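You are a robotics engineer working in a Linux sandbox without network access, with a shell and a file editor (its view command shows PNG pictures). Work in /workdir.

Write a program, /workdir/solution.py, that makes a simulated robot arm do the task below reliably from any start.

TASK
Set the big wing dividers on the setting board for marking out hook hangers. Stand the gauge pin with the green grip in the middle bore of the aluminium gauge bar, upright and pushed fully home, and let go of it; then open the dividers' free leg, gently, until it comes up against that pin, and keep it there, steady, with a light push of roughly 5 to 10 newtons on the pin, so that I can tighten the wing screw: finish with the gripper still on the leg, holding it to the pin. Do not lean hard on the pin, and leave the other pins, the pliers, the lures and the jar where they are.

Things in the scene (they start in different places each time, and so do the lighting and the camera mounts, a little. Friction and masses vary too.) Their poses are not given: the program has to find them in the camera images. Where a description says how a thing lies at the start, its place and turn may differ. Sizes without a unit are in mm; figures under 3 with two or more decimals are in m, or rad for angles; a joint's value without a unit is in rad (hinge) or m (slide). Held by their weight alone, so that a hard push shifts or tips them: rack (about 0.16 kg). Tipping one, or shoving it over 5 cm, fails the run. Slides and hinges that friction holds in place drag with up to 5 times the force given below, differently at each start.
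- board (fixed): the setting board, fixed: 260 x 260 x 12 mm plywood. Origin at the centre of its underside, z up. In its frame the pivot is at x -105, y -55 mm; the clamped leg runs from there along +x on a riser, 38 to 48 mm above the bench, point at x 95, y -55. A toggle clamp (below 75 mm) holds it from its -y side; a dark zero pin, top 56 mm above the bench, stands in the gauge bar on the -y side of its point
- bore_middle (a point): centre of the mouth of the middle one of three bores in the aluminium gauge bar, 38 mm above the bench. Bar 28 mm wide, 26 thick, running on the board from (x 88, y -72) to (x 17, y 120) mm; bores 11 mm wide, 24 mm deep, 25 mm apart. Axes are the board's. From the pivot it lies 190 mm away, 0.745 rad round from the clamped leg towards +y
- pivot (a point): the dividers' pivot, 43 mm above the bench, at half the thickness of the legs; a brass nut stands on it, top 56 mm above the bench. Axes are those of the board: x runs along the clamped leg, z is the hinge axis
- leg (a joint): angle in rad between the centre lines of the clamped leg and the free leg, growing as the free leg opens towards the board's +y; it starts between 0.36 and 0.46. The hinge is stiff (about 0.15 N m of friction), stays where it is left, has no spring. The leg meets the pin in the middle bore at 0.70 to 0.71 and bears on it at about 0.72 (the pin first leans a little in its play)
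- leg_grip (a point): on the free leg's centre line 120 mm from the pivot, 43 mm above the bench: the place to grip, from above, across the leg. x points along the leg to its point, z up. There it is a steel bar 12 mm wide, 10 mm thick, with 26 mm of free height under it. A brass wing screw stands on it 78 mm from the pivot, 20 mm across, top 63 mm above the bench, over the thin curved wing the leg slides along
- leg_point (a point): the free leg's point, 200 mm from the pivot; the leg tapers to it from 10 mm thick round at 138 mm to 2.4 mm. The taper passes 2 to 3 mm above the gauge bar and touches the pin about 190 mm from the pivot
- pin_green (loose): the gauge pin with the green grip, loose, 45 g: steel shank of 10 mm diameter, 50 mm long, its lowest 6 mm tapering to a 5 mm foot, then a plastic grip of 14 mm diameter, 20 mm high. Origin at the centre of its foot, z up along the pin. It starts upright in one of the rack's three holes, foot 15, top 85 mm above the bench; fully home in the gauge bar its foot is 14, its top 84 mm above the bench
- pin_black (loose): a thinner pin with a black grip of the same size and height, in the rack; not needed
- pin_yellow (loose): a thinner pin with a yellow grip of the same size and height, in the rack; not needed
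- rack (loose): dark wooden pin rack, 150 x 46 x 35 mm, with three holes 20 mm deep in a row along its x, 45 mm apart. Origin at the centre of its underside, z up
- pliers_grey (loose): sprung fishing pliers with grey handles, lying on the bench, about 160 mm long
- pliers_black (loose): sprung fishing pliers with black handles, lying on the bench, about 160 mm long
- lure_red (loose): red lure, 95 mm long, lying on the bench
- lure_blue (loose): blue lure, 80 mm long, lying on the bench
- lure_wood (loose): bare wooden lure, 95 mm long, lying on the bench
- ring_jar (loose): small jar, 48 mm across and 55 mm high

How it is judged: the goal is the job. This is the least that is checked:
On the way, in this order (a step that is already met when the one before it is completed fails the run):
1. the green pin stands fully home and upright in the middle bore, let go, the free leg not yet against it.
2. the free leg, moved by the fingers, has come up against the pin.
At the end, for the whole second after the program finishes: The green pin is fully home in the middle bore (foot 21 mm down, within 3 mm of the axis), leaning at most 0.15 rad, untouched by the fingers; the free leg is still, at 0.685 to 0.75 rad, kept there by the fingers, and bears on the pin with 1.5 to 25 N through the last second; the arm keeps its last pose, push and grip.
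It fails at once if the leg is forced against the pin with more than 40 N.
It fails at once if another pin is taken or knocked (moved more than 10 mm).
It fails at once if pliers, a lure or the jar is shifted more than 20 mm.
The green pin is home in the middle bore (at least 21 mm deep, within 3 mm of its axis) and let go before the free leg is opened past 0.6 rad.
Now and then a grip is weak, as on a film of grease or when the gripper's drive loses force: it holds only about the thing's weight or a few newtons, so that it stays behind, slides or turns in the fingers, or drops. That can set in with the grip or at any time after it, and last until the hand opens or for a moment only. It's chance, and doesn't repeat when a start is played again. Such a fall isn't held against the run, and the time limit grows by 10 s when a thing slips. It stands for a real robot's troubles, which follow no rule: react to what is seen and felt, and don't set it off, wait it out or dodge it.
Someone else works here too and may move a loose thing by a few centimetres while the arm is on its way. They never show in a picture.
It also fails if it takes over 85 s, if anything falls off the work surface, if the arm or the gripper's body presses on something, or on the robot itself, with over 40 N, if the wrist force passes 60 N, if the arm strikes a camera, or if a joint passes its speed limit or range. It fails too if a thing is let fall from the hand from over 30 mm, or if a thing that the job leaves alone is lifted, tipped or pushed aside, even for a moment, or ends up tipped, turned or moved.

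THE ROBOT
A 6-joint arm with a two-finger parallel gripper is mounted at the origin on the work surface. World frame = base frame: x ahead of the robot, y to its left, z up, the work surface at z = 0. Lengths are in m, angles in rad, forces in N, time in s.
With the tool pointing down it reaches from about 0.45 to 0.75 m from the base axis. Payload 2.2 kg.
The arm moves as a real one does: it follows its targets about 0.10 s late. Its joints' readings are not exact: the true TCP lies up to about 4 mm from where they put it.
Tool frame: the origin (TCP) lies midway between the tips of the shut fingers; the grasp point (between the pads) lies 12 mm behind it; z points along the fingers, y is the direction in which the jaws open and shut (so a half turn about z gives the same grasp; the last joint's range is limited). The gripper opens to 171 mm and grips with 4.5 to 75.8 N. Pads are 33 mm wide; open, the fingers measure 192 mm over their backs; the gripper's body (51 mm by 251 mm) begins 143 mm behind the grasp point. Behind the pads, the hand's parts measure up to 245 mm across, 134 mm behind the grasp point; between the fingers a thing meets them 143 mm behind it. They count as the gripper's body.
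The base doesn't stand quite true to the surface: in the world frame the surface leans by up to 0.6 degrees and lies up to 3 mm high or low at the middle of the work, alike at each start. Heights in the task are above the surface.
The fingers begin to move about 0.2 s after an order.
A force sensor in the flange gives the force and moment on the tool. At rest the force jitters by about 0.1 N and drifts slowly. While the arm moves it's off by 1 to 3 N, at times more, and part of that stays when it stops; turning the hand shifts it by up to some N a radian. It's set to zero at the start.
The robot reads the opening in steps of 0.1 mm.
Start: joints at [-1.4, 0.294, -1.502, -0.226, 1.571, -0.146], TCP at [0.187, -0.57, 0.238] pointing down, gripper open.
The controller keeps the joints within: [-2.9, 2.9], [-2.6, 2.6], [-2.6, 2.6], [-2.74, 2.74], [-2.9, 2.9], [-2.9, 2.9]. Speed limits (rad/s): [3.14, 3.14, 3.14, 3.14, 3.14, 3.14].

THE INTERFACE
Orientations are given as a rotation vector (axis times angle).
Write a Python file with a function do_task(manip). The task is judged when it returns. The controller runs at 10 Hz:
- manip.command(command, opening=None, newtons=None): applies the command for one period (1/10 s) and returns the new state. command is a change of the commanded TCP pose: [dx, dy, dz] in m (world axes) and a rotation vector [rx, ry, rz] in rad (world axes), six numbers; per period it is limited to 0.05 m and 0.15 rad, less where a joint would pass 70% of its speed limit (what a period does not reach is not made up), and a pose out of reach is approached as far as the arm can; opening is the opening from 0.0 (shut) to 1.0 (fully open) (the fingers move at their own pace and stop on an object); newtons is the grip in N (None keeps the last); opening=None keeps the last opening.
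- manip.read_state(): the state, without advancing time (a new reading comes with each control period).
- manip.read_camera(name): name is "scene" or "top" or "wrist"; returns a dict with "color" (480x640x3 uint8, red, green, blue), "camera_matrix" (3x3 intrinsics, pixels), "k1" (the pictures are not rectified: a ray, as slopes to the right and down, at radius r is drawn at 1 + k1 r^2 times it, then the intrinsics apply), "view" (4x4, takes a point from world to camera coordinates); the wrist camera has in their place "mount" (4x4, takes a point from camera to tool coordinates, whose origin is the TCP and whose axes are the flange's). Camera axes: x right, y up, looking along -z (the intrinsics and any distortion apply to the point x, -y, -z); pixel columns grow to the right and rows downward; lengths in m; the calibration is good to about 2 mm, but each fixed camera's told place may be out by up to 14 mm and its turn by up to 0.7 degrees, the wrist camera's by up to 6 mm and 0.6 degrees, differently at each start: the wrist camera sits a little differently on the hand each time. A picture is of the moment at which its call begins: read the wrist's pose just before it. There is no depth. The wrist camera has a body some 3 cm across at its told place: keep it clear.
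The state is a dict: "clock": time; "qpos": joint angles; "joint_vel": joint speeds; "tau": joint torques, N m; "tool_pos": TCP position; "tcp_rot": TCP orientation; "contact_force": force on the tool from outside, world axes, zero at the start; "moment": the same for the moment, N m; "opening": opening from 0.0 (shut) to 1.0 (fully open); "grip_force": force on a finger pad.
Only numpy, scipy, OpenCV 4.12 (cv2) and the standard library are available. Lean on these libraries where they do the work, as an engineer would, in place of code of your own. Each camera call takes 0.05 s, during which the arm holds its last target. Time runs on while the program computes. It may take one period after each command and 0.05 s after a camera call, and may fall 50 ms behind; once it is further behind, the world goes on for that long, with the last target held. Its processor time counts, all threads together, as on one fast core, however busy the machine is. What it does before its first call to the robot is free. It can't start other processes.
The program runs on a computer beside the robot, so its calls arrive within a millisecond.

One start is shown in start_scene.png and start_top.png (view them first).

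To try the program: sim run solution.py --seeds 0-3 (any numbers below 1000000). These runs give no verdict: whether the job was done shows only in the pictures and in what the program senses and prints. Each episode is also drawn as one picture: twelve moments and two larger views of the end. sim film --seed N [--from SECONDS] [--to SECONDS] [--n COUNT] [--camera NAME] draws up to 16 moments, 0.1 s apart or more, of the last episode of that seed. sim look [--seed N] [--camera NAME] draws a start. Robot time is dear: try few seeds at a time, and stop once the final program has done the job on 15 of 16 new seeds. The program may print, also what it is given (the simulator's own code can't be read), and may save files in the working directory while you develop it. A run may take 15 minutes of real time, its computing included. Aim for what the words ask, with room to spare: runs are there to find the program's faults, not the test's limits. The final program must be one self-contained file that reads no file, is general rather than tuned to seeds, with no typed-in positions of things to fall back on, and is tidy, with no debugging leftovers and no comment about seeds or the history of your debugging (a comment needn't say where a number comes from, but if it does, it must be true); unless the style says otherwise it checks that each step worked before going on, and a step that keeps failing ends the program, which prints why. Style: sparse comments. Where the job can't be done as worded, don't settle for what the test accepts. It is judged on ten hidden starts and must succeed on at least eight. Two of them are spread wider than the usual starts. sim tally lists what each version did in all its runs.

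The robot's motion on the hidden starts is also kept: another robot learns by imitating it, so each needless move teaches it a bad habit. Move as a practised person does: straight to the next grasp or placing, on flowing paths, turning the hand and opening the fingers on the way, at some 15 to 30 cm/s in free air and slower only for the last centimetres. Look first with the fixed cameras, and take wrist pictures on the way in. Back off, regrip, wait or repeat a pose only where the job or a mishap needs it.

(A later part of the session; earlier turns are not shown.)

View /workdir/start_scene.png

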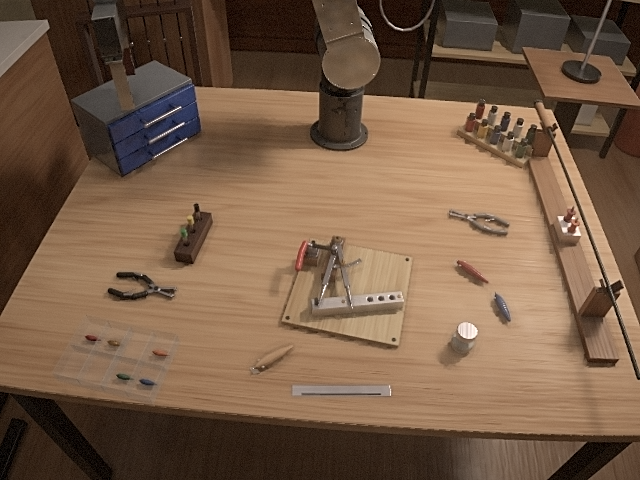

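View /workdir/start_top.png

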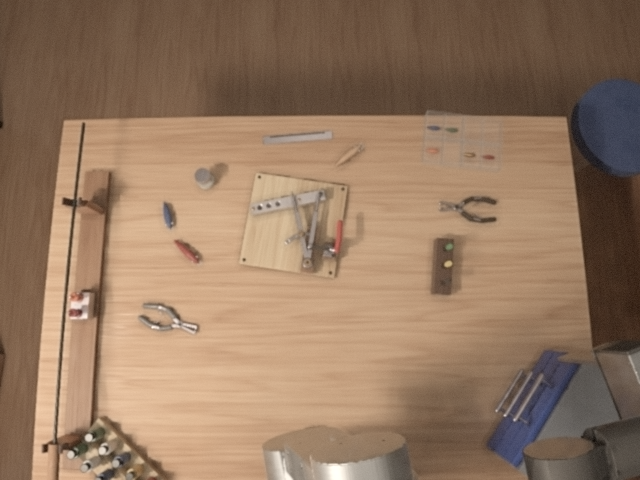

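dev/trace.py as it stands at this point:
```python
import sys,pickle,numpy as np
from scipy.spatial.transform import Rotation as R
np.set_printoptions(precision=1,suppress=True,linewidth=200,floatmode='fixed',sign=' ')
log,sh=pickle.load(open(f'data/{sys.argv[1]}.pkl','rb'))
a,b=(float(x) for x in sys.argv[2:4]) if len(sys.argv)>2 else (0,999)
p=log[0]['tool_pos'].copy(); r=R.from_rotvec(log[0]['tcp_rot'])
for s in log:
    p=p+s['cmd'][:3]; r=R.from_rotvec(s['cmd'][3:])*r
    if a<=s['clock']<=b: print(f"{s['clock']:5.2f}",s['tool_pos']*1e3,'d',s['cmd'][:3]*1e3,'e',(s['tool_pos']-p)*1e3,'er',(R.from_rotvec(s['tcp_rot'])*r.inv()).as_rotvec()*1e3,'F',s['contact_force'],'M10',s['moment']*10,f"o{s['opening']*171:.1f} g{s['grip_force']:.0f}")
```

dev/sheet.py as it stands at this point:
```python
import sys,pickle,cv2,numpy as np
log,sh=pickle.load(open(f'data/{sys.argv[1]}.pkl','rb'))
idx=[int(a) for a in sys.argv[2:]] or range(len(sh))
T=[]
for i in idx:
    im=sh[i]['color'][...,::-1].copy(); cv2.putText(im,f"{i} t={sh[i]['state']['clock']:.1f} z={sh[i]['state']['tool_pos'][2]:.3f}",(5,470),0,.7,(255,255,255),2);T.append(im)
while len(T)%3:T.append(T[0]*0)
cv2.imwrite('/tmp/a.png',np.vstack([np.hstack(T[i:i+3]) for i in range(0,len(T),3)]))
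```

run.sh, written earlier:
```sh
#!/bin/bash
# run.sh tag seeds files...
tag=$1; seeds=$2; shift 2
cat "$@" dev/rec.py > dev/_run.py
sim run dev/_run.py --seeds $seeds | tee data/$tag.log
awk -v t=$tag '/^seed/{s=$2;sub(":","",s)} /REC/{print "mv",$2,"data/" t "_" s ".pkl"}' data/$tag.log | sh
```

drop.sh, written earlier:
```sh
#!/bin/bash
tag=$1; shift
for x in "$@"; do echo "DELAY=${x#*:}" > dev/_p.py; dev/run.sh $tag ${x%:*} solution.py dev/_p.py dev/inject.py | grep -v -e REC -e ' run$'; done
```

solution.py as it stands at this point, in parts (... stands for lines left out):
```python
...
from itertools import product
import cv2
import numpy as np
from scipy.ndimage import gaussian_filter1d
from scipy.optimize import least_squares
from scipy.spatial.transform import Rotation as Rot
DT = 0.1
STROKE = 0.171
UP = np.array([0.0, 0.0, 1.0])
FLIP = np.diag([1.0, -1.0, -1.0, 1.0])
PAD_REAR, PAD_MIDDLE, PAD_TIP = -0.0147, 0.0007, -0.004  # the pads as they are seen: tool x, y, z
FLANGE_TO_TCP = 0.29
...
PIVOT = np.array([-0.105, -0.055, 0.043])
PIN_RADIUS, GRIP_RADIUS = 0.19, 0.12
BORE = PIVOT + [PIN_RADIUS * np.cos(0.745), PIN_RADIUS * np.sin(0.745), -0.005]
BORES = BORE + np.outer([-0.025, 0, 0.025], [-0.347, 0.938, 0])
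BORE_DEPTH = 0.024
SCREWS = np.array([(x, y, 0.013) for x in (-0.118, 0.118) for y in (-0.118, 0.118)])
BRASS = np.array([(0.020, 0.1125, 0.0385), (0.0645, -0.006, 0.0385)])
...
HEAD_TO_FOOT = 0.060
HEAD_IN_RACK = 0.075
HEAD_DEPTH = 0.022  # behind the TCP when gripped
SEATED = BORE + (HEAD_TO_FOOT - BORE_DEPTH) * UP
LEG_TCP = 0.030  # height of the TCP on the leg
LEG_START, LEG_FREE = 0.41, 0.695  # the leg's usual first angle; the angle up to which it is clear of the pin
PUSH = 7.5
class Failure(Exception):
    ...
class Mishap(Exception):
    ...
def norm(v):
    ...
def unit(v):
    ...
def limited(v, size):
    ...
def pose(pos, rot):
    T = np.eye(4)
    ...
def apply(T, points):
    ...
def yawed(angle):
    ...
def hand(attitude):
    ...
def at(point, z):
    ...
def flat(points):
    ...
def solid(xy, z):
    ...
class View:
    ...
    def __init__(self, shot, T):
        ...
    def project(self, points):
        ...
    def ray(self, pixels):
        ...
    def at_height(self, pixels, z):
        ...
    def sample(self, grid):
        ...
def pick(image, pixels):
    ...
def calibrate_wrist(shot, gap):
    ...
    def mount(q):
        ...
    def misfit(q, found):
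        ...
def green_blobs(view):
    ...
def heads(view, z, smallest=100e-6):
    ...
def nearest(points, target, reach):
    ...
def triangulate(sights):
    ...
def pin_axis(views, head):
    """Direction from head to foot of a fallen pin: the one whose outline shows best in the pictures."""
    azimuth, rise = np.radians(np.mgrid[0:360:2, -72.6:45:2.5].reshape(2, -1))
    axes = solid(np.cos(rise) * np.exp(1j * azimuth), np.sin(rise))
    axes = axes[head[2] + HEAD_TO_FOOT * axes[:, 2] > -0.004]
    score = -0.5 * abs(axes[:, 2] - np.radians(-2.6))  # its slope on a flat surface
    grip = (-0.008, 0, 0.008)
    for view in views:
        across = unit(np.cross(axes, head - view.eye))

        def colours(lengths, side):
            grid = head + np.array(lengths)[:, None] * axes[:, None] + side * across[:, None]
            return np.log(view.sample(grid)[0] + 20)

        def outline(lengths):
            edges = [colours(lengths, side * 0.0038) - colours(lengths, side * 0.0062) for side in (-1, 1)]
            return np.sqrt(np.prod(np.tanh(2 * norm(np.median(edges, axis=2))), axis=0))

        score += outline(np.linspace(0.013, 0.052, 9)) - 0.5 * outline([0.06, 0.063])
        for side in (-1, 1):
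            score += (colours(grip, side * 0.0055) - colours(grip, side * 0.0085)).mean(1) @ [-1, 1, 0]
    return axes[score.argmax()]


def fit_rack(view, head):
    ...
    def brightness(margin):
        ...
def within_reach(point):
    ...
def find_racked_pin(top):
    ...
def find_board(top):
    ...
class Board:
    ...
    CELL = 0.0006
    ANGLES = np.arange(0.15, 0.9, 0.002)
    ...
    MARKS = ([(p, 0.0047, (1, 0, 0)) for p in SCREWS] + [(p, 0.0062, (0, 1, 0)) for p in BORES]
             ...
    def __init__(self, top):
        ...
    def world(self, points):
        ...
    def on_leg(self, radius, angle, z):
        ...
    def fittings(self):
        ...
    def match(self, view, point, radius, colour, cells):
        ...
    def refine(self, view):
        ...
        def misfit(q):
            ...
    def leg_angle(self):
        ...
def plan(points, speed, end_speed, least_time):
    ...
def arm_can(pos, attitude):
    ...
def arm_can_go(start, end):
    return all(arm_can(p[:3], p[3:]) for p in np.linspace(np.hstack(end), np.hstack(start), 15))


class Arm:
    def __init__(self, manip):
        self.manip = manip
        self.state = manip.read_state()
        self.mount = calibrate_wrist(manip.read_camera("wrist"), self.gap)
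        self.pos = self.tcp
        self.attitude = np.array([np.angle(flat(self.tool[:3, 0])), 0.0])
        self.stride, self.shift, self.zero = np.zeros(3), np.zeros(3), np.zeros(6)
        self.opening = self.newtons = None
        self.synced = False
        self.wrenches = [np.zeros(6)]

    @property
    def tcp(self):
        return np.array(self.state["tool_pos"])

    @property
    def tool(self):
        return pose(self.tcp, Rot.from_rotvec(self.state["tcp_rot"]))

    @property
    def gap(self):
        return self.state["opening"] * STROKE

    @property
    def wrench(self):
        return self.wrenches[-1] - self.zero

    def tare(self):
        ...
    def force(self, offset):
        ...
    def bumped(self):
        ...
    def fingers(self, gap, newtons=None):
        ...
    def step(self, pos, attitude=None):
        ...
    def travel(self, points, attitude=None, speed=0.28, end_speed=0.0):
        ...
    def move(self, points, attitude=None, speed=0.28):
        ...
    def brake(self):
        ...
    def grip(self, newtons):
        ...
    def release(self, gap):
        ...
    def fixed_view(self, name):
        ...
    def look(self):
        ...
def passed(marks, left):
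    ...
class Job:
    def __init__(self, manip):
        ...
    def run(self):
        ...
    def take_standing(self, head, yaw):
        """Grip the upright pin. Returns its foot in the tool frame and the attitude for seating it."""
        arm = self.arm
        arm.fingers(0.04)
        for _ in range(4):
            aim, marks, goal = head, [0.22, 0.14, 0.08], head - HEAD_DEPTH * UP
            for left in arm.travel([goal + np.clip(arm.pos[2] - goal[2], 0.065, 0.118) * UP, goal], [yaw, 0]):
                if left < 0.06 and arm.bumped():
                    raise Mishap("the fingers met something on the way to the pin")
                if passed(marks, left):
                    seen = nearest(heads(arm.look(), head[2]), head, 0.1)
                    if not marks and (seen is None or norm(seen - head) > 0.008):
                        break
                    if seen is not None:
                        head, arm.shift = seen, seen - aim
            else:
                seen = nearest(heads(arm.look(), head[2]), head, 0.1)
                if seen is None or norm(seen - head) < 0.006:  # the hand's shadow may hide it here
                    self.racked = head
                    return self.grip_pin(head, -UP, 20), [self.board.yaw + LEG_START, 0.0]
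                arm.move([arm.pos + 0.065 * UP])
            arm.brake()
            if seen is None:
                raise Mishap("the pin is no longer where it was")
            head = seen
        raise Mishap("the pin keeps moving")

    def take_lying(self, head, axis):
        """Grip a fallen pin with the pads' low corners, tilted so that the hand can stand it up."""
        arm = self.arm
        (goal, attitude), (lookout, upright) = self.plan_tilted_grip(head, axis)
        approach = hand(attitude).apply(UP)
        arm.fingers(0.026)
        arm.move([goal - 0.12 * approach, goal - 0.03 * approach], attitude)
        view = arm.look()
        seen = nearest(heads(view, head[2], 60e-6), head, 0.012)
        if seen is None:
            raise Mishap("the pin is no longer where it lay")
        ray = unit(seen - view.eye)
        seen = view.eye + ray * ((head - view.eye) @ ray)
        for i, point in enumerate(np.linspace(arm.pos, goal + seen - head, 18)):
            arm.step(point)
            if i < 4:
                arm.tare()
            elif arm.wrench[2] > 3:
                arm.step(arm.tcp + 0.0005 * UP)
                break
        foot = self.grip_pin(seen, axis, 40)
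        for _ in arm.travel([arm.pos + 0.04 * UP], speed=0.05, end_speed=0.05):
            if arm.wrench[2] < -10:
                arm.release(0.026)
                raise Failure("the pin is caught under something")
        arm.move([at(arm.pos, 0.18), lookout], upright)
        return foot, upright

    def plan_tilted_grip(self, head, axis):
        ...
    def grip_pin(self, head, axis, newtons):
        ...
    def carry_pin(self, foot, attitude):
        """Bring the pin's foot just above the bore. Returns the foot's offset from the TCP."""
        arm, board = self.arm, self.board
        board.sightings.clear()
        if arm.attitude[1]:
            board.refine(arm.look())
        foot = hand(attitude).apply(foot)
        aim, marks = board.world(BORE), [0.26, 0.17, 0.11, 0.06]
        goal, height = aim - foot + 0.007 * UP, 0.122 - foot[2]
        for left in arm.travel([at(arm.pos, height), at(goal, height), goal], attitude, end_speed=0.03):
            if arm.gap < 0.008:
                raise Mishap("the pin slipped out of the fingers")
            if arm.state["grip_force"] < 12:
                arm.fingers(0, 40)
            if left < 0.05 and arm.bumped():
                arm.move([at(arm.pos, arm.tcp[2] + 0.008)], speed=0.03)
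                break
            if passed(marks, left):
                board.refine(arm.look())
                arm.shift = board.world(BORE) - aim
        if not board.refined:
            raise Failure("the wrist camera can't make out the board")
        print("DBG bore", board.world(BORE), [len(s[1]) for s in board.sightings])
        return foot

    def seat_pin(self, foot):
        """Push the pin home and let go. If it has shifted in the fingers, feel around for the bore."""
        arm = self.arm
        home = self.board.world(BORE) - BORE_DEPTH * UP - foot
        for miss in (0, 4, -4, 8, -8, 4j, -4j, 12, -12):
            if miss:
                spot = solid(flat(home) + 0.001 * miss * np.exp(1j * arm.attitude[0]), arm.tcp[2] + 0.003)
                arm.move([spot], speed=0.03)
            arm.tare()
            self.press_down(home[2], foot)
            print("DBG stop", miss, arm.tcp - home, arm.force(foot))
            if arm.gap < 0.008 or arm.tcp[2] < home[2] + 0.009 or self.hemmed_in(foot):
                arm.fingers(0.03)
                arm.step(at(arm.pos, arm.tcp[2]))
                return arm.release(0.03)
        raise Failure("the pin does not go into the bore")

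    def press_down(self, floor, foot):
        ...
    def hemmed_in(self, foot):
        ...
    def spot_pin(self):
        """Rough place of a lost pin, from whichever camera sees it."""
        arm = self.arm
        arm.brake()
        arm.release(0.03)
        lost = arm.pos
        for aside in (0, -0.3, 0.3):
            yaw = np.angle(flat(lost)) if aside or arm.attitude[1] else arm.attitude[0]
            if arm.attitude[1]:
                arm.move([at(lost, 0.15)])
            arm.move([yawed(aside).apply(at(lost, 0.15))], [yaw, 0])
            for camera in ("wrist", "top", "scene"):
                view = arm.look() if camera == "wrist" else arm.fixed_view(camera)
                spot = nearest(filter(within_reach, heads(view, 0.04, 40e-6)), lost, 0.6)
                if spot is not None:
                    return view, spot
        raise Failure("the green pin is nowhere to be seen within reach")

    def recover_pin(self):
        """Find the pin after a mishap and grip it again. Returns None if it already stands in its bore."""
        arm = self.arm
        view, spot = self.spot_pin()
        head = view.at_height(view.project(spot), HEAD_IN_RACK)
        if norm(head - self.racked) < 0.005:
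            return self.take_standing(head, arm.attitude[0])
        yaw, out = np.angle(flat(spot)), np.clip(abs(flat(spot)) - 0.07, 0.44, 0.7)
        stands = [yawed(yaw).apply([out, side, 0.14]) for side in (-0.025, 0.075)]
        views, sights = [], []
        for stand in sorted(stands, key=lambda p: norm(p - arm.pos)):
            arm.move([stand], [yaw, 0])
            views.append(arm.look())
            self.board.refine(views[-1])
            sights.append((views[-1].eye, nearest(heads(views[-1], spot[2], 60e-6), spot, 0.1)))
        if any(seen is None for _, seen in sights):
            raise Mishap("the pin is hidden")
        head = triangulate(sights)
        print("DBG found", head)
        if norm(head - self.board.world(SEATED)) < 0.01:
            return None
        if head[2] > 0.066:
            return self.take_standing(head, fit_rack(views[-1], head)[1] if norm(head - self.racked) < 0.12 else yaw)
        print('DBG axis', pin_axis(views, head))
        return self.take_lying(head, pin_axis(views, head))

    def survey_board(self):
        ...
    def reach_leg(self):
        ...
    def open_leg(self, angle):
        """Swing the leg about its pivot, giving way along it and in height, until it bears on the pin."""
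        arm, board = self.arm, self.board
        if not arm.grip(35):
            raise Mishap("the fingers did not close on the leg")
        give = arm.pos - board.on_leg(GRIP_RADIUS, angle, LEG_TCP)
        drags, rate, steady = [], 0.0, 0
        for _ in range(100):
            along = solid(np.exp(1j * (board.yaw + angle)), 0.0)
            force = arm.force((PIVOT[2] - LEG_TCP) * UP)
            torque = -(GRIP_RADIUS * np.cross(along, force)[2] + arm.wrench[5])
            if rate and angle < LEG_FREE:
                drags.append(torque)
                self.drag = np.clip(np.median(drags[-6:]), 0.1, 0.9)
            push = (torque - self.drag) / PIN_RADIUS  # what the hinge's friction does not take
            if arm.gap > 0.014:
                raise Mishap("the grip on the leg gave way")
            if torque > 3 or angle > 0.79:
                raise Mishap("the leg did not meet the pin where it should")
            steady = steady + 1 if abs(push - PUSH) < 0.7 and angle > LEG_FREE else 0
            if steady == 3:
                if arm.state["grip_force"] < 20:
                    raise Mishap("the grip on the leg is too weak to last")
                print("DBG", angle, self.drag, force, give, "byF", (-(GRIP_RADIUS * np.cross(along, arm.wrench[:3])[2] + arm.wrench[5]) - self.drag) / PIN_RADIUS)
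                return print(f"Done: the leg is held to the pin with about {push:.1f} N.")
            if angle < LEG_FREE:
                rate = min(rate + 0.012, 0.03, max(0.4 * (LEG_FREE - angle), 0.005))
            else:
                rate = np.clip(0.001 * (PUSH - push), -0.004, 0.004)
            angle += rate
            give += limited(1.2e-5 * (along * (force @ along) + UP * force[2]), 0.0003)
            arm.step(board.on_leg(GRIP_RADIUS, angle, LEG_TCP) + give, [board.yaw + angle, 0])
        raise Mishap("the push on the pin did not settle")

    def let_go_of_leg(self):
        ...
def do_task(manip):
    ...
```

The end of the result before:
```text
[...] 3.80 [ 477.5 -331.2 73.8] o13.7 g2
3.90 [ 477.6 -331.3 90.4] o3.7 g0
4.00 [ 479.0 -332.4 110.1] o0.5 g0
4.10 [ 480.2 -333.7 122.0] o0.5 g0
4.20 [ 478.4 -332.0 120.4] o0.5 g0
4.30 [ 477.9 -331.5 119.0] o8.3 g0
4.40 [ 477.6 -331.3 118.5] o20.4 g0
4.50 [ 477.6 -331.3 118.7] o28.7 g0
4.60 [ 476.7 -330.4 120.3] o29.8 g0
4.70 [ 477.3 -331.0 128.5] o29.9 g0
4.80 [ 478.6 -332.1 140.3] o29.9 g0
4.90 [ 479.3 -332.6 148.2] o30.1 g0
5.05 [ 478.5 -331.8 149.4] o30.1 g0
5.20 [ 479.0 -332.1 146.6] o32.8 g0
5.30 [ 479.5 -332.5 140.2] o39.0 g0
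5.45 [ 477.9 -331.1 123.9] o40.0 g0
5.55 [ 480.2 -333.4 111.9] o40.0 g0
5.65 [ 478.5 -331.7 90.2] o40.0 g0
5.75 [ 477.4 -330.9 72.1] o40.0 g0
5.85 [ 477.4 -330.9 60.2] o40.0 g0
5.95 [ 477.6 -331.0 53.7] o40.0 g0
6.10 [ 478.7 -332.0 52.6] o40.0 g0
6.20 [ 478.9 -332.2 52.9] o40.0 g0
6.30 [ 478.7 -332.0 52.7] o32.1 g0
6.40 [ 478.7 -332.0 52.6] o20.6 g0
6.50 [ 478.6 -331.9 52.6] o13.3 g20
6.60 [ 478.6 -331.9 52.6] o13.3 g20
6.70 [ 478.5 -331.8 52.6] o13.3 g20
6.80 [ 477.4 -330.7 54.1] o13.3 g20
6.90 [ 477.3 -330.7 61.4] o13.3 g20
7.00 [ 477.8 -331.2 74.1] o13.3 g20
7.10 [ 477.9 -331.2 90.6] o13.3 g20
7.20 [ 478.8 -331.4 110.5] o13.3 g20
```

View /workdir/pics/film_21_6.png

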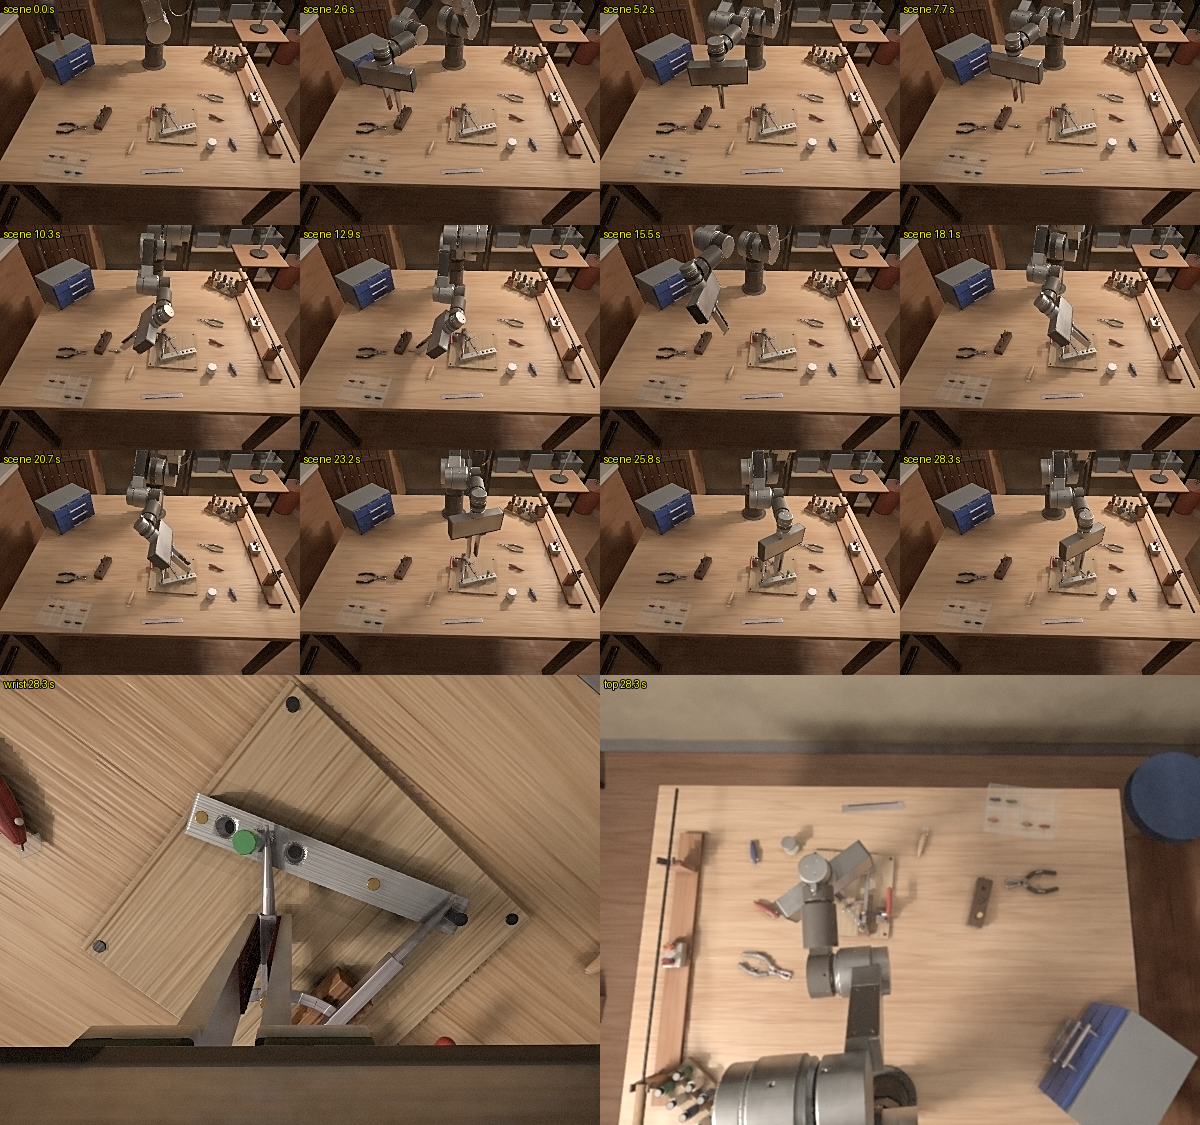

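```bash
cd /workdir; python3 - <<'E'
s=open('solution.py').read()
def rep(a,b):
    global s
    assert s.count(a)==1,a
    s=s.replace(a,b)
rep('''            if arm.state["grip_force"] < 12:
                arm.fingers(0, 40)
''','''            if arm.weak and norm(arm.pos - start) < 0.016 and start[2] < 0.1:
                arm.move([start])
                raise Mishap("the grip is too weak to lift the pin")
''')
rep("goal, height = aim - foot + 0.007 * UP, 0.122 - foot[2]","start, goal, height = arm.pos, aim - foot + 0.007 * UP, 0.122 - foot[2]")
rep("[at(arm.pos, height), at(goal","[at(start, height), at(goal")
rep('''                if arm.state["grip_force"] < 20:''','''                if arm.weak:''')
rep('''    @property
    def wrench(self):''','''    @property
    def weak(self):
        return self.state["grip_force"] < 0.6 * self.newtons

    @property
    def wrench(self):''')
rep('''                    self.racked = head
                    return self.grip_pin(head, -UP, 20), [self.board.yaw + LEG_START, 0.0]
''','''                    return self.grip_standing(head)
''')
rep('''    def take_lying(''','''    def grip_standing(self, head):
        self.racked = head
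        return self.grip_pin(head, -UP, 20), [self.board.yaw + LEG_START, 0.0]

    def take_lying(''')
rep('''        arm.brake()
        arm.release(0.03)
        lost = arm.pos''','''        lost = arm.pos''')
rep('''        view, spot = self.spot_pin()
        head = view.at_height(view.project(spot), HEAD_IN_RACK)
        if norm(head - self.racked) < 0.005:
            return self.take_standing(head, arm.attitude[0])
''','''        arm.brake()
        arm.release(0.03)
        if abs(flat(arm.pos - self.racked)) < 0.03 and not arm.attitude[1]:
            arm.step(arm.pos)
            head = nearest(heads(arm.look(), self.racked[2]), self.racked, 0.006)
            if head is not None and norm(arm.pos + HEAD_DEPTH * UP - self.racked) < 0.004:
                return self.grip_standing(self.racked)
            if head is not None:
                return self.take_standing(head, arm.attitude[0])
        spot = self.spot_pin()
''')
rep("return view, spot","return spot")
rep('''        stands = [yawed(yaw).apply([out, side, 0.14]) for side in (-0.025, 0.075)]
''','''        stands = yawed(yaw).apply([(out, -0.025, 0.14), (out, 0.075, 0.14), (out + 0.09, 0.075, 0.14)])
''')
rep("0.07, 0.44, 0.7)","0.08, 0.44, 0.65)")
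rep('''            sights.append((views[-1].eye, nearest(heads(views[-1], spot[2], 60e-6), spot, 0.1)))
        if any(seen is None for _, seen in sights):
''','''            seen = nearest(heads(view, spot[2], 60e-6), spot, 0.1)
            if seen is not None:
                views.append(view)
                sights.append((view.eye, seen))
        if len(sights) < 2:
''')
rep('''            views.append(arm.look())
            self.board.refine(views[-1])
''','''            view = arm.look()
            self.board.refine(view)
''')
rep("(0, 4, -4, 8, -8, 4j, -4j, 12, -12)","(0, 4, -4, 8, -8, 12, -12, 4j, -4j, 16, -16)")
rep("score = -0.5 * abs(axes","score = -0.3 * abs(axes")
rep('''                    if not marks and (seen''','''                    print("DBG head", seen)
                    if not marks and (seen''')
open('solution.py','w').write(s)
E
cat > dev/inj2.py <<'E'

class _Weak:
    """Caps the grip force during the 1st and 3rd grips; early pin sightings are 25 mm off."""
    def __init__(s,m): s.m=m; s.n=0; s.o=1; s.read_state=m.read_state; s.read_camera=m.read_camera
    def command(s,c,opening=None,newtons=None):
        if opening==0 and s.o: s.n+=1
        s.o=opening
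        return s.m.command(c,opening=opening,newtons=4.5 if s.n in(1,3) and opening==0 else newtons)
_h=heads; _c=[0]
def heads(*a):
    _c[0]+=1
    return [p+(_c[0]<=3)*np.array([.012,.025,0]) for p in _h(*a)]
_d0=do_task
def do_task(m): _d0(_Weak(m))
E
dev/run.sh w 19 solution.py dev/inj2.py | grep -v REC;  dev/run.sh w 32 solution.py dev/inj2.py | grep -v REC; dev/drop.sh f 4:1.3 10:2.0
```

```text
seed 19: ran (19.5 s)
  peaks (forces smoothed over 0.04 s; joint_speed as a share of its limit): {'wrist_N': 11.34, 'joint_speed': 0.31}
  printed:
    DBG head [ 0.3712 -0.2065  0.075 ]
    DBG head [ 0.3682 -0.2066  0.075 ]
    DBG head [ 0.356 -0.235  0.075]
    DBG head [ 0.3548 -0.2358  0.075 ]
    DBG head [ 0.3554 -0.2368  0.075 ]
    Mishap: the grip is too weak to lift the pin.
    DBG bore [0.6435 0.1346 0.0376] [8, 9, 8, 7]
    DBG stop 0 [ 0.0015 -0.0016  0.0012] [-1.3717 -1.0609  7.202 ]
    Mishap: the grip on the leg gave way.
    DBG 0.7332980823231695 0.15528775694080726 [ 4.1182 -5.4925 -4.2748] [-0.0021  0.0009 -0.0023] byF 8.316353639924882
    Done: the leg is held to the pin with about 7.4 N.
seed 19 drawn, picture: /workdir/pics/film_23_19.png
1 run
seed 32: ran (36.6 s)
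  peaks (forces smoothed over 0.04 s; joint_speed as a share of its limit): {'wrist_N': 13.49, 'joint_speed': 0.19}
  printed:
    DBG head [ 0.6093 -0.2893  0.075 ]
    DBG head [ 0.6093 -0.2907  0.075 ]
    DBG head [ 0.5963 -0.3135  0.075 ]
    DBG head [ 0.595  -0.3143  0.075 ]
    DBG head [ 0.595  -0.3173  0.075 ]
    Mishap: the grip is too weak to lift the pin.
    DBG bore [0.5668 0.2346 0.0387] [8, 8, 8, 6]
    DBG stop 0 [0.0032 0.001  0.0275] [-2.1839 -0.5192 13.7798]
    DBG stop 4 [0.0056 0.0018 0.0279] [-1.3707 -0.3048  9.2562]
    DBG stop -4 [-0.0011 -0.0005  0.0272] [-1.5712 -0.5996 12.4884]
    DBG stop 8 [0.0098 0.0033 0.0279] [-1.5456 -0.348  10.7384]
    DBG stop -8 [-0.0061 -0.002   0.028 ] [-1.0488 -0.327   8.809 ]
    DBG stop 12 [0.0143 0.0047 0.0276] [-1.9909 -0.393  12.2078]
    DBG stop -12 [-0.0097 -0.0032  0.028 ] [-1.2271 -0.3239  9.3485]
    DBG stop 4j [0.0003 0.0043 0.028 ] [-1.1037 -0.3309  8.6582]
    DBG stop (-0-4j) [ 0.0023 -0.0029  0.0039] [-4.272   0.0488 10.3589]
    Mishap: the grip on the leg gave way.
    DBG 0.742103741335034 0.41230576022372745 [ 4.2799 -5.9836 -2.7677] [-0.0022  0.0011 -0.0029] byF 7.973678072334534
    Done: the leg is held to the pin with about 7.1 N.
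seed 32 drawn, picture: /workdir/pics/film_24_32.png
1 run
seed 4: ran (37.83 s, 0.13 s of it while the program computed)
  peaks (forces smoothed over 0.04 s; joint_speed as a share of its limit): {'wrist_N': 10.93, 'joint_speed': 0.44}
  printed:
    DBG head [ 0.6321 -0.1535  0.075 ]
    DBG head [ 0.6316 -0.1536  0.075 ]
    DBG head [ 0.6317 -0.1538  0.075 ]
    Mishap: the pin slipped out of the fingers.
    DBG found [ 0.6097 -0.0357  0.0107]
    DBG axis [0.3408 0.9363 0.0854]
    DBG bore [0.622  0.1958 0.0372] [5, 5, 4]
    DBG stop 0 [ 0.0026 -0.0005  0.0232] [-1.6392 -0.8089  9.8175]
    DBG stop 4 [ 0.0038 -0.0044  0.0231] [-1.6697 -1.5585  8.413 ]
    DBG stop -4 [0.0005 0.003  0.0233] [-1.6251 -0.8842  9.364 ]
    DBG stop 8 [ 0.004  -0.0079  0.0089] [-5.9322 -1.4486  7.7529]
    DBG 0.7392691582055512 0.1 [ 8.0548 -1.8706 -1.268 ] [0.0015 0.0004 0.0014] byF 7.315791174805944
    Done: the leg is held to the pin with about 7.3 N.
seed 4 drawn, picture: /workdir/pics/film_25_4.png
seed 10: ran (11.47 s, 0.17 s of it while the program computed)
  peaks (forces smoothed over 0.04 s; joint_speed as a share of its limit): {'wrist_N': 3.81, 'joint_speed': 0.29}
  printed:
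    DBG head [ 0.4444 -0.2484  0.075 ]
    DBG head [ 0.4439 -0.2479  0.075 ]
    DBG head [ 0.4437 -0.2481  0.075 ]
    Mishap: the pin slipped out of the fingers.
    DBG found [0.7064 0.0467 0.02  ]
    DBG axis [-0.6947 -0.7193 -0.0017]
    Stopped: the pin lies where the hand can't stand it up.
seed 10 drawn, picture: /workdir/pics/film_26_10.png
```

```bash
cd /workdir; python3 dev/trace.py w_32 2.8 6.4 | cut -c1-175;  python3 dev/trace.py w_19 13.6 19 | cut -c1-175; python3 dev/sheet.py w_32 4 5 6 7 8 12
```

View /tmp/a.png

```text
 2.85 [ 609.7 -289.9  127.0] d [-1.3 -2.4  0.0] e [ 1.7 -3.9  7.6] er [  4.6 -15.3   0.7] F [ 3.7  2.7  0.8] M10 [ 0.3 -0.6  0.5] o40.0 g0
 3.00 [ 609.1 -292.5  127.0] d [-3.6 -6.2 -0.1] e [ 4.7 -0.4  7.7] er [  3.8 -16.8   1.5] F [ 3.8  3.5  0.7] M10 [ 1.0 -0.4  0.7] o40.0 g0
 3.10 [ 605.6 -298.3  126.1] d [-4.3 -7.5 -1.1] e [ 5.5  1.3  7.9] er [  4.1 -16.0   1.2] F [ 3.5  3.1 -0.0] M10 [ 0.4  0.0  0.5] o40.0 g0
 3.25 [ 600.7 -307.2  124.6] d [-2.9 -5.8 -5.7] e [ 3.5 -1.7 12.1] er [  3.6 -16.6  -1.1] F [ 2.6  3.1 -0.2] M10 [ 0.4  0.5  0.6] o40.0 g0
 3.35 [ 600.0 -312.4  120.8] d [ -1.8  -3.6 -11.5] e [ 4.6 -3.3 19.7] er [  0.7 -20.8  -0.2] F [ 3.3  3.4  2.0] M10 [-0.3 -0.0  0.7] o40.0 g0
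 3.45 [ 597.3 -315.6  107.4] d [ -0.9  -1.4 -16.9] e [ 2.7 -5.1 23.2] er [  2.5 -18.0  -0.8] F [ 2.3  1.8  1.2] M10 [-0.2  0.4  0.7] o40.0 g0
 3.55 [ 595.5 -316.4   89.7] d [ -0.3  -0.2 -16.8] e [ 1.2 -5.7 22.3] er [  4.7 -15.1  -0.7] F [ 2.2  3.2  0.6] M10 [-0.1  0.4  0.6] o40.0 g0
 3.65 [ 594.3 -316.1   72.3] d [ -0.2  -0.2 -12.0] e [ 0.1 -5.1 16.9] er [  6.8 -12.2  -0.5] F [ 1.9  3.8 -1.7] M10 [ 0.1  0.1  0.6] o40.0 g0
 3.75 [ 593.5 -315.8   59.5] d [-0.0 -0.2 -6.8] e [-0.6 -4.6 10.9] er [  8.1 -10.4  -0.3] F [ 2.7  2.5 -1.5] M10 [ 0.1  0.3  0.7] o40.0 g0
 3.85 [ 594.0 -316.3   53.7] d [ 0.3 -0.5 -2.3] e [-0.4 -4.7  7.4] er [  7.1 -11.7  -0.2] F [ 3.6  2.5 -0.6] M10 [ 0.2  0.2  0.6] o40.0 g0
 4.00 [ 595.1 -317.2   52.7] d [ 0.0  0.0  0.0] e [ 0.8 -5.5  6.4] er [  5.1 -14.6  -0.0] F [ 2.8  2.8 -0.0] M10 [ 0.2  0.3  0.6] o40.0 g0
 4.10 [ 595.4 -317.4   53.1] d [ 0.0  0.0  0.0] e [ 1.1 -5.7  6.8] er [  4.4 -15.5   0.0] F [ 3.3  2.7  0.2] M10 [ 0.1  0.1  0.7] o40.0 g0
 4.20 [ 595.3 -317.3   52.9] d [ 0.0  0.0  0.0] e [ 1.0 -5.7  6.6] er [  4.7 -15.2   0.0] F [ 2.9  2.9 -0.2] M10 [ 0.2  0.3  0.7] o32.1 g0
 4.30 [ 595.4 -317.4   53.1] d [ 0.0  0.0  0.0] e [ 1.1 -5.8  6.8] er [  4.5 -15.5   0.0] F [ 3.1  2.8  0.3] M10 [ 0.2  0.2  0.6] o20.1 g0
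 4.40 [ 595.4 -317.3   53.0] d [ 0.0  0.0  0.0] e [ 1.0 -5.7  6.7] er [  4.7 -15.4   0.1] F [ 3.3  2.6  0.3] M10 [ 0.4  0.2  0.7] o13.7 g4
 4.50 [ 595.4 -317.3   53.0] d [ 0.0  0.0  0.0] e [ 1.1 -5.7  6.7] er [  4.6 -15.4   0.0] F [ 3.0  2.8  0.8] M10 [ 0.7  0.6  0.7] o13.7 g4
 4.60 [ 595.4 -317.3   52.9] d [ 0.0  0.0  2.7] e [ 1.1 -5.7  3.9] er [  4.7 -15.2   0.6] F [ 2.9  2.7  0.1] M10 [ 0.4  0.3  0.7] o13.7 g4
 4.70 [ 595.0 -317.1   53.7] d [ 0.0  0.0 -1.4] e [ 0.7 -5.5  6.0] er [  5.5 -14.0   0.6] F [ 3.2  2.6 -0.8] M10 [ 0.2  0.4  0.6] o13.7 g4
 4.80 [ 595.2 -317.2   53.8] d [ 0.0  0.0 -1.4] e [ 0.9 -5.6  7.5] er [  5.2 -14.6   0.5] F [ 3.0  2.8 -0.6] M10 [ 0.3  0.4  0.6] o13.7 g4
 4.90 [ 595.7 -317.4   53.6] d [ 0.0  0.0  0.0] e [ 1.3 -5.8  7.3] er [  4.6 -15.7   0.3] F [ 3.0  2.8 -0.2] M10 [ 1.2  0.9  0.7] o13.7 g4
 5.00 [ 595.6 -317.4   53.1] d [ 0.0  0.0  0.0] e [ 1.2 -5.8  6.8] er [  4.8 -15.4   0.2] F [ 3.2  2.7 -0.5] M10 [ 1.1  0.8  0.6] o13.7 g4
 5.10 [ 595.9 -317.7   53.5] d [ 0.0  0.0  0.0] e [ 1.6 -6.0  7.2] er [  3.9 -16.5   0.2] F [ 3.3  2.3  0.3] M10 [ 0.0  0.1  0.6] o21.6 g0
 5.20 [ 595.7 -317.5   53.2] d [ 0.0  0.0  0.0] e [ 1.4 -5.9  6.9] er [  4.3 -16.0   0.1] F [ 3.4  2.0 -0.2] M10 [ 0.1  0.3  0.5] o28.8 g0
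 5.35 [ 595.5 -317.4   52.9] d [ 0.0  0.0  0.0] e [ 1.1 -5.7  6.6] er [  4.7 -15.4   0.0] F [ 3.2  2.2 -0.4] M10 [ 0.1  0.3  0.5] o29.9 g0
 5.45 [ 595.5 -317.3   52.8] d [ 0.0  0.0  0.0] e [ 1.1 -5.7  6.5] er [  4.7 -15.3   0.0] F [ 3.3  2.3 -0.3] M10 [ 0.1  0.3  0.6] o29.9 g0
 5.55 [ 595.4 -317.3   52.7] d [ 0.0  0.0  0.0] e [ 1.1 -5.7  6.4] er [  4.8 -15.2   0.0] F [ 3.2  2.2  0.0] M10 [ 0.2  0.2  0.5] o22.2 g0
 5.65 [ 595.4 -317.2   52.7] d [ 0.0  0.0  0.0] e [ 1.0 -5.6  6.4] er [  4.9 -15.2   0.0] F [ 2.9  2.4  0.3] M10 [ 0.8  0.7  0.6] o13.3 g20
 5.75 [ 595.4 -317.2   52.7] d [ 0.0  0.0  0.0] e [ 1.0 -5.6  6.4] er [  5.0 -15.2   0.0] F [ 3.0  2.6  0.3] M10 [ 1.0  0.7  0.6] o13.3 g20
 5.85 [ 595.4 -317.2   52.7] d [ 0.0  0.0  2.7] e [ 1.0 -5.6  3.7] er [  5.0 -15.1   0.5] F [ 3.6  2.3  0.6] M10 [-0.0 -0.3  0.6] o13.3 g20
 5.95 [ 593.7 -316.1   53.3] d [ 0.0  0.0  7.0] e [-0.7 -4.4 -2.7] er [  8.3 -10.6   1.2] F [ 3.7  2.5 -2.3] M10 [ 0.1 -1.0  0.5] o13.3 g20
 6.05 [ 593.5 -316.0   60.7] d [  0.0   0.0  12.1] e [-0.8 -4.3 -7.3] er [  8.5 -10.0   2.2] F [ 2.9  3.1 -2.1] M10 [ 0.3  0.3  0.5] o13.3 g20
 6.15 [ 594.7 -316.8   74.9] d [  0.0   0.0  16.9] e [  0.3  -5.2 -10.0] er [  6.3 -13.1   3.0] F [ 4.8  1.8  0.2] M10 [-0.0  0.0  0.6] o13.3 g20
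 6.25 [ 595.0 -317.0   92.3] d [-0.0  0.2 20.0] e [  0.6  -5.6 -12.6] er [  5.6 -14.0   3.8] F [ 3.2  1.6 -1.7] M10 [ 0.1  0.3  0.6] o13.3 g20
 6.35 [ 595.4 -317.2  112.3] d [-0.2  3.3 16.1] e [ 1.2 -9.1 -8.7] er [  3.6 -16.4   3.6] F [ 4.3  2.0 -0.9] M10 [-0.4  0.3  0.7] o13.3 g20
13.60 [ 596.2   66.8   30.2] d [-0.9  3.5  0.1] e [ 2.8 -9.9  6.7] er [ -0.1 -17.7 -28.9] F [-5.4 -3.2  6.6] M10 [-5.1  6.2 -0.0] o12.0 g5
13.70 [ 595.3   70.3   30.2] d [-1.0  3.5  0.1] e [ 2.9 -9.8  6.7] er [  0.4 -17.6 -29.1] F [-4.0 -2.8  7.4] M10 [-5.1  5.1 -0.1] o12.0 g4
13.80 [ 594.3   73.8   30.3] d [-1.1  3.4  0.1] e [ 3.0 -9.7  6.6] er [  1.0 -17.6 -29.1] F [-3.3 -2.3  5.5] M10 [-4.8  3.4 -0.1] o12.0 g5
13.90 [ 593.2   77.3   30.3] d [-1.2  3.4  0.1] e [ 3.1 -9.6  6.6] er [  1.6 -17.5 -29.1] F [-3.2 -2.5  4.9] M10 [-4.5  2.1 -0.1] o12.0 g5
14.00 [ 591.9   80.7   30.3] d [-1.3  3.4  0.1] e [ 3.2 -9.6  6.6] er [  2.1 -17.3 -29.1] F [-2.3 -2.8  4.7] M10 [-4.2  1.3 -0.1] o12.0 g5
14.10 [ 590.6   84.1   30.4] d [-1.4  3.3  0.1] e [ 3.2 -9.5  6.6] er [  2.7 -17.1 -29.1] F [-2.5 -2.1  4.4] M10 [-3.9  0.8 -0.1] o12.0 g5
14.20 [ 589.2   87.4   30.4] d [-1.2  2.6  0.1] e [ 3.0 -8.8  6.6] er [  3.1 -17.0 -24.1] F [-2.5 -2.1  4.6] M10 [-4.1  0.6  0.1] o12.0 g4
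14.30 [ 588.1   89.9   30.4] d [-0.7  1.5  0.1] e [ 2.6 -7.8  6.5] er [  3.5 -16.8 -15.8] F [-1.6 -2.3  4.2] M10 [-4.2 -0.5  0.3] o12.0 g4
14.40 [ 587.2   91.7   30.5] d [-0.5  0.9  0.1] e [ 2.2 -6.9  6.5] er [  4.2 -16.5  -9.4] F [-0.5 -2.9  3.7] M10 [-3.7 -4.3  0.9] o12.0 g5
14.50 [ 586.6   92.9   30.5] d [-0.3  0.6  0.0] e [ 1.9 -6.3  6.5] er [  4.8 -16.3  -5.4] F [ 0.4 -2.0  2.6] M10 [-3.0 -7.4  1.3] o12.0 g5
14.60 [ 586.2   93.6   30.5] d [-0.2  0.5  0.0] e [ 1.7 -6.1  6.5] er [  5.2 -16.0  -4.6] F [ 1.3 -2.0  1.3] M10 [-2.3 -9.6  1.4] o12.0 g5
14.70 [ 585.9   94.3   30.6] d [-0.2  0.5  0.0] e [ 1.6 -6.0  6.5] er [  5.4 -15.9  -4.5] F [ 1.6 -2.1  1.2] M10 [ -1.9 -11.0   1.6] o12.1 g5
14.80 [ 585.6   94.9   30.6] d [-0.2  0.4  0.0] e [ 1.5 -5.9  6.5] er [  5.6 -15.7  -3.7] F [ 1.6 -2.2  1.1] M10 [ -1.5 -11.8   1.7] o12.1 g5
14.90 [ 585.3   95.4   30.6] d [-0.2  0.4  0.0] e [ 1.4 -5.8  6.5] er [  5.7 -15.5  -3.5] F [ 2.1 -1.7  1.3] M10 [ -1.4 -12.0   1.5] o12.1 g5
15.00 [ 585.1   95.7   30.6] d [-0.2  0.4  0.0] e [ 1.4 -5.9  6.5] er [  5.5 -15.5  -3.7] F [ 2.9 -1.9  0.8] M10 [ -2.1 -13.9   1.5] o12.1 g5
15.10 [ 585.0   96.0   30.6] d [-0.2  0.4  0.0] e [ 1.4 -6.1  6.5] er [  5.3 -15.5  -3.9] F [ 4.4 -2.2 -0.1] M10 [ -3.1 -16.0   1.4] o12.1 g5
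15.20 [ 584.9   96.1   30.6] d [-0.2  0.4  0.0] e [ 1.6 -6.5  6.5] er [  4.7 -15.7  -4.4] F [ 4.9 -2.6 -1.3] M10 [ -4.1 -19.3   1.0] o12.0 g5
15.30 [ 584.8   96.2   30.6] d [-0.2  0.5 -0.0] e [ 1.7 -6.8  6.5] er [  4.1 -15.9  -5.0] F [ 5.8 -3.1 -2.0] M10 [ -5.3 -21.2   0.3] o12.0 g5
15.40 [ 584.7   96.2   30.7] d [-0.2  0.5 -0.0] e [ 1.7 -7.2  6.6] er [  3.4 -16.0  -5.6] F [ 6.5 -3.8 -2.1] M10 [ -6.7 -22.7  -0.2] o12.0 g4
15.50 [ 584.7   96.3   30.7] d [-0.2  0.5 -0.0] e [ 1.8 -7.6  6.6] er [  2.6 -16.1  -6.0] F [ 7.1 -3.9 -2.3] M10 [ -8.2 -24.0  -0.5] o12.1 g4
15.60 [ 584.6   96.3   30.7] d [-0.2  0.4 -0.0] e [ 1.9 -8.0  6.7] er [  1.8 -16.3  -6.0] F [ 7.7 -5.1 -3.2] M10 [ -9.7 -25.5  -0.4] o12.3 g4
15.70 [ 584.6   96.4   30.7] d [-0.1  0.4 -0.0] e [ 2.0 -8.4  6.7] er [  1.1 -16.5  -5.9] F [ 7.7 -5.4 -3.0] M10 [-11.1 -26.6  -0.5] o12.3 g4
15.80 [ 584.5   96.4   30.7] d [-0.1  0.3 -0.0] e [ 2.1 -8.6  6.7] er [  0.4 -16.6  -5.6] F [ 7.9 -5.7 -3.4] M10 [-12.4 -27.1  -0.4] o12.4 g4
15.90 [ 584.5   96.5   30.7] d [-0.1  0.3 -0.0] e [ 2.1 -8.9  6.8] er [ -0.1 -16.6  -5.5] F [ 7.6 -5.8 -3.0] M10 [-13.3 -26.3  -0.5] o12.6 g4
16.00 [ 584.4   96.6   30.7] d [-0.1  0.3 -0.0] e [ 2.1 -9.0  6.8] er [ -0.4 -16.7  -5.4] F [ 7.1 -6.0 -2.7] M10 [-14.0 -24.9  -0.6] o13.0 g4
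16.10 [ 584.3   96.7   30.7] d [-0.1  0.3 -0.0] e [ 2.1 -9.2  6.8] er [ -0.8 -16.7  -5.4] F [ 6.8 -6.1 -2.2] M10 [-14.8 -23.8  -0.6] o13.3 g4
16.20 [ 584.2   96.8   30.7] d [-0.1  0.3 -0.0] e [ 2.1 -9.3  6.8] er [ -1.1 -16.6  -5.5] F [ 6.1 -6.5 -1.5] M10 [-15.4 -22.7  -0.7] o13.6 g4
16.30 [ 584.1   97.0   30.7] d [-0.1  0.3 -0.0] e [ 2.1 -9.4  6.8] er [ -1.4 -16.6  -5.5] F [ 5.4 -6.7 -1.0] M10 [-16.0 -21.6  -0.7] o14.0 g4
16.40 [ 584.0   97.1   30.6] d [-0.1  0.3 -0.0] e [ 2.1 -9.5  6.8] er [ -1.6 -16.6  -5.6] F [ 5.0 -6.9 -0.4] M10 [-16.4 -20.8  -0.8] o14.5 g4
16.50 [ 584.0   97.2   30.6] d [ 0.3 -1.2 -0.4] e [ 1.7 -8.2  7.2] er [ -1.8 -16.7  10.7] F [ 5.4 -7.0 -0.9] M10 [-16.3 -20.6  -0.8] o14.6 g4
16.60 [ 584.3   96.8   30.7] d [ 0.7 -2.9 -0.9] e [ 1.3 -5.7  8.2] er [ -1.3 -17.4  21.8] F [ 7.2 -5.1 -2.9] M10 [-13.2 -24.4  -0.4] o13.3 g4
16.70 [ 582.2   98.5   28.2] d [ 0.3 -1.2 -0.4] e [-1.1 -2.8  6.1] er [  6.8 -11.5   9.6] F [-2.4  0.3 -1.3] M10 [ 1.1  0.4  0.1] o21.1 g0
16.80 [ 582.4   96.8   27.4] d [ 0.0  0.0  0.0] e [-0.9 -4.5  5.3] er [  6.2 -11.0   2.5] F [-2.3 -1.2  0.1] M10 [-0.3 -0.4  0.1] o28.7 g0
16.90 [ 582.6   96.5   27.4] d [ 0.0  0.0  0.0] e [-0.7 -4.7  5.3] er [  6.1 -11.6   1.3] F [-2.8 -0.6 -0.2] M10 [ 0.2  0.1  0.0] o29.8 g0
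17.00 [ 583.2   96.2   27.8] d [ 0.0  0.0  0.0] e [-0.1 -5.1  5.7] er [  5.7 -12.9   0.8] F [-2.1 -0.3 -0.5] M10 [ 0.2 -0.1  0.1] o22.2 g0
17.10 [ 583.9   95.3   28.3] d [ 0.0  0.0  0.0] e [ 0.7 -6.0  6.1] er [  3.4 -14.3   2.0] F [ 1.3 -2.7 -5.0] M10 [ -4.0 -10.1   4.3] o11.9 g35
17.20 [ 584.0   95.1   28.2] d [ 0.0  0.0  0.0] e [ 0.8 -6.2  6.1] er [  3.4 -14.4   1.7] F [ 0.4 -2.1 -2.7] M10 [-3.0 -6.1  4.2] o11.9 g35
17.30 [ 584.0   95.1   28.2] d [-0.2  0.4 -0.0] e [ 1.0 -6.6  6.1] er [  3.5 -14.4  -2.6] F [ 0.0 -2.2 -3.1] M10 [-2.7 -6.4  4.2] o11.9 g35
17.40 [ 584.0   95.1   28.2] d [-0.2  0.4 -0.0] e [ 1.2 -7.1  6.2] er [  3.7 -14.4  -5.1] F [-1.0 -2.2 -2.8] M10 [-2.7 -4.4  2.8] o11.9 g35
17.50 [ 584.0   95.2   28.2] d [-0.2  0.4 -0.0] e [ 1.4 -7.4  6.2] er [  3.3 -14.5  -6.3] F [-2.0 -2.9 -2.1] M10 [-4.6 -1.2  0.8] o11.9 g35
17.60 [ 583.9   95.4   28.2] d [-0.2  0.4 -0.0] e [ 1.5 -7.6  6.2] er [  2.7 -14.7  -6.7] F [-2.3 -4.6 -1.5] M10 [-7.4  0.3 -1.0] o11.9 g35
17.70 [ 583.8   95.6   28.2] d [-0.2  0.4 -0.0] e [ 1.6 -7.8  6.2] er [  2.2 -15.1  -7.1] F [-1.2 -5.5 -1.1] M10 [-10.5  -1.4  -2.9] o11.9 g35
17.80 [ 583.7   95.8   28.3] d [-0.2  0.4 -0.0] e [ 1.7 -8.0  6.3] er [  1.8 -15.3  -7.8] F [ 1.2 -6.5 -3.3] M10 [-12.7  -8.8  -4.4] o11.9 g35
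17.90 [ 583.6   96.0   28.3] d [-0.1  0.3 -0.0] e [ 1.8 -8.1  6.3] er [  1.5 -15.6  -7.7] F [ 2.2 -7.0 -4.8] M10 [-13.8 -12.1  -5.9] o11.9 g35
18.00 [ 583.5   96.0   28.3] d [-0.1  0.1 -0.1] e [ 1.8 -8.2  6.4] er [  1.3 -15.8  -7.1] F [ 2.5 -7.4 -4.6] M10 [-14.6 -12.5  -6.6] o11.9 g35
18.10 [ 583.5   96.1   28.3] d [-0.0  0.1 -0.1] e [ 1.8 -8.2  6.4] er [  1.2 -15.8  -6.8] F [ 2.3 -7.5 -4.7] M10 [-15.0 -12.2  -7.1] o11.9 g35
18.20 [ 583.5   96.1   28.3] d [-0.0  0.0 -0.1] e [ 1.8 -8.2  6.5] er [  1.2 -15.9  -6.6] F [ 2.3 -7.5 -4.5] M10 [-15.1 -11.6  -7.3] o11.9 g35
```

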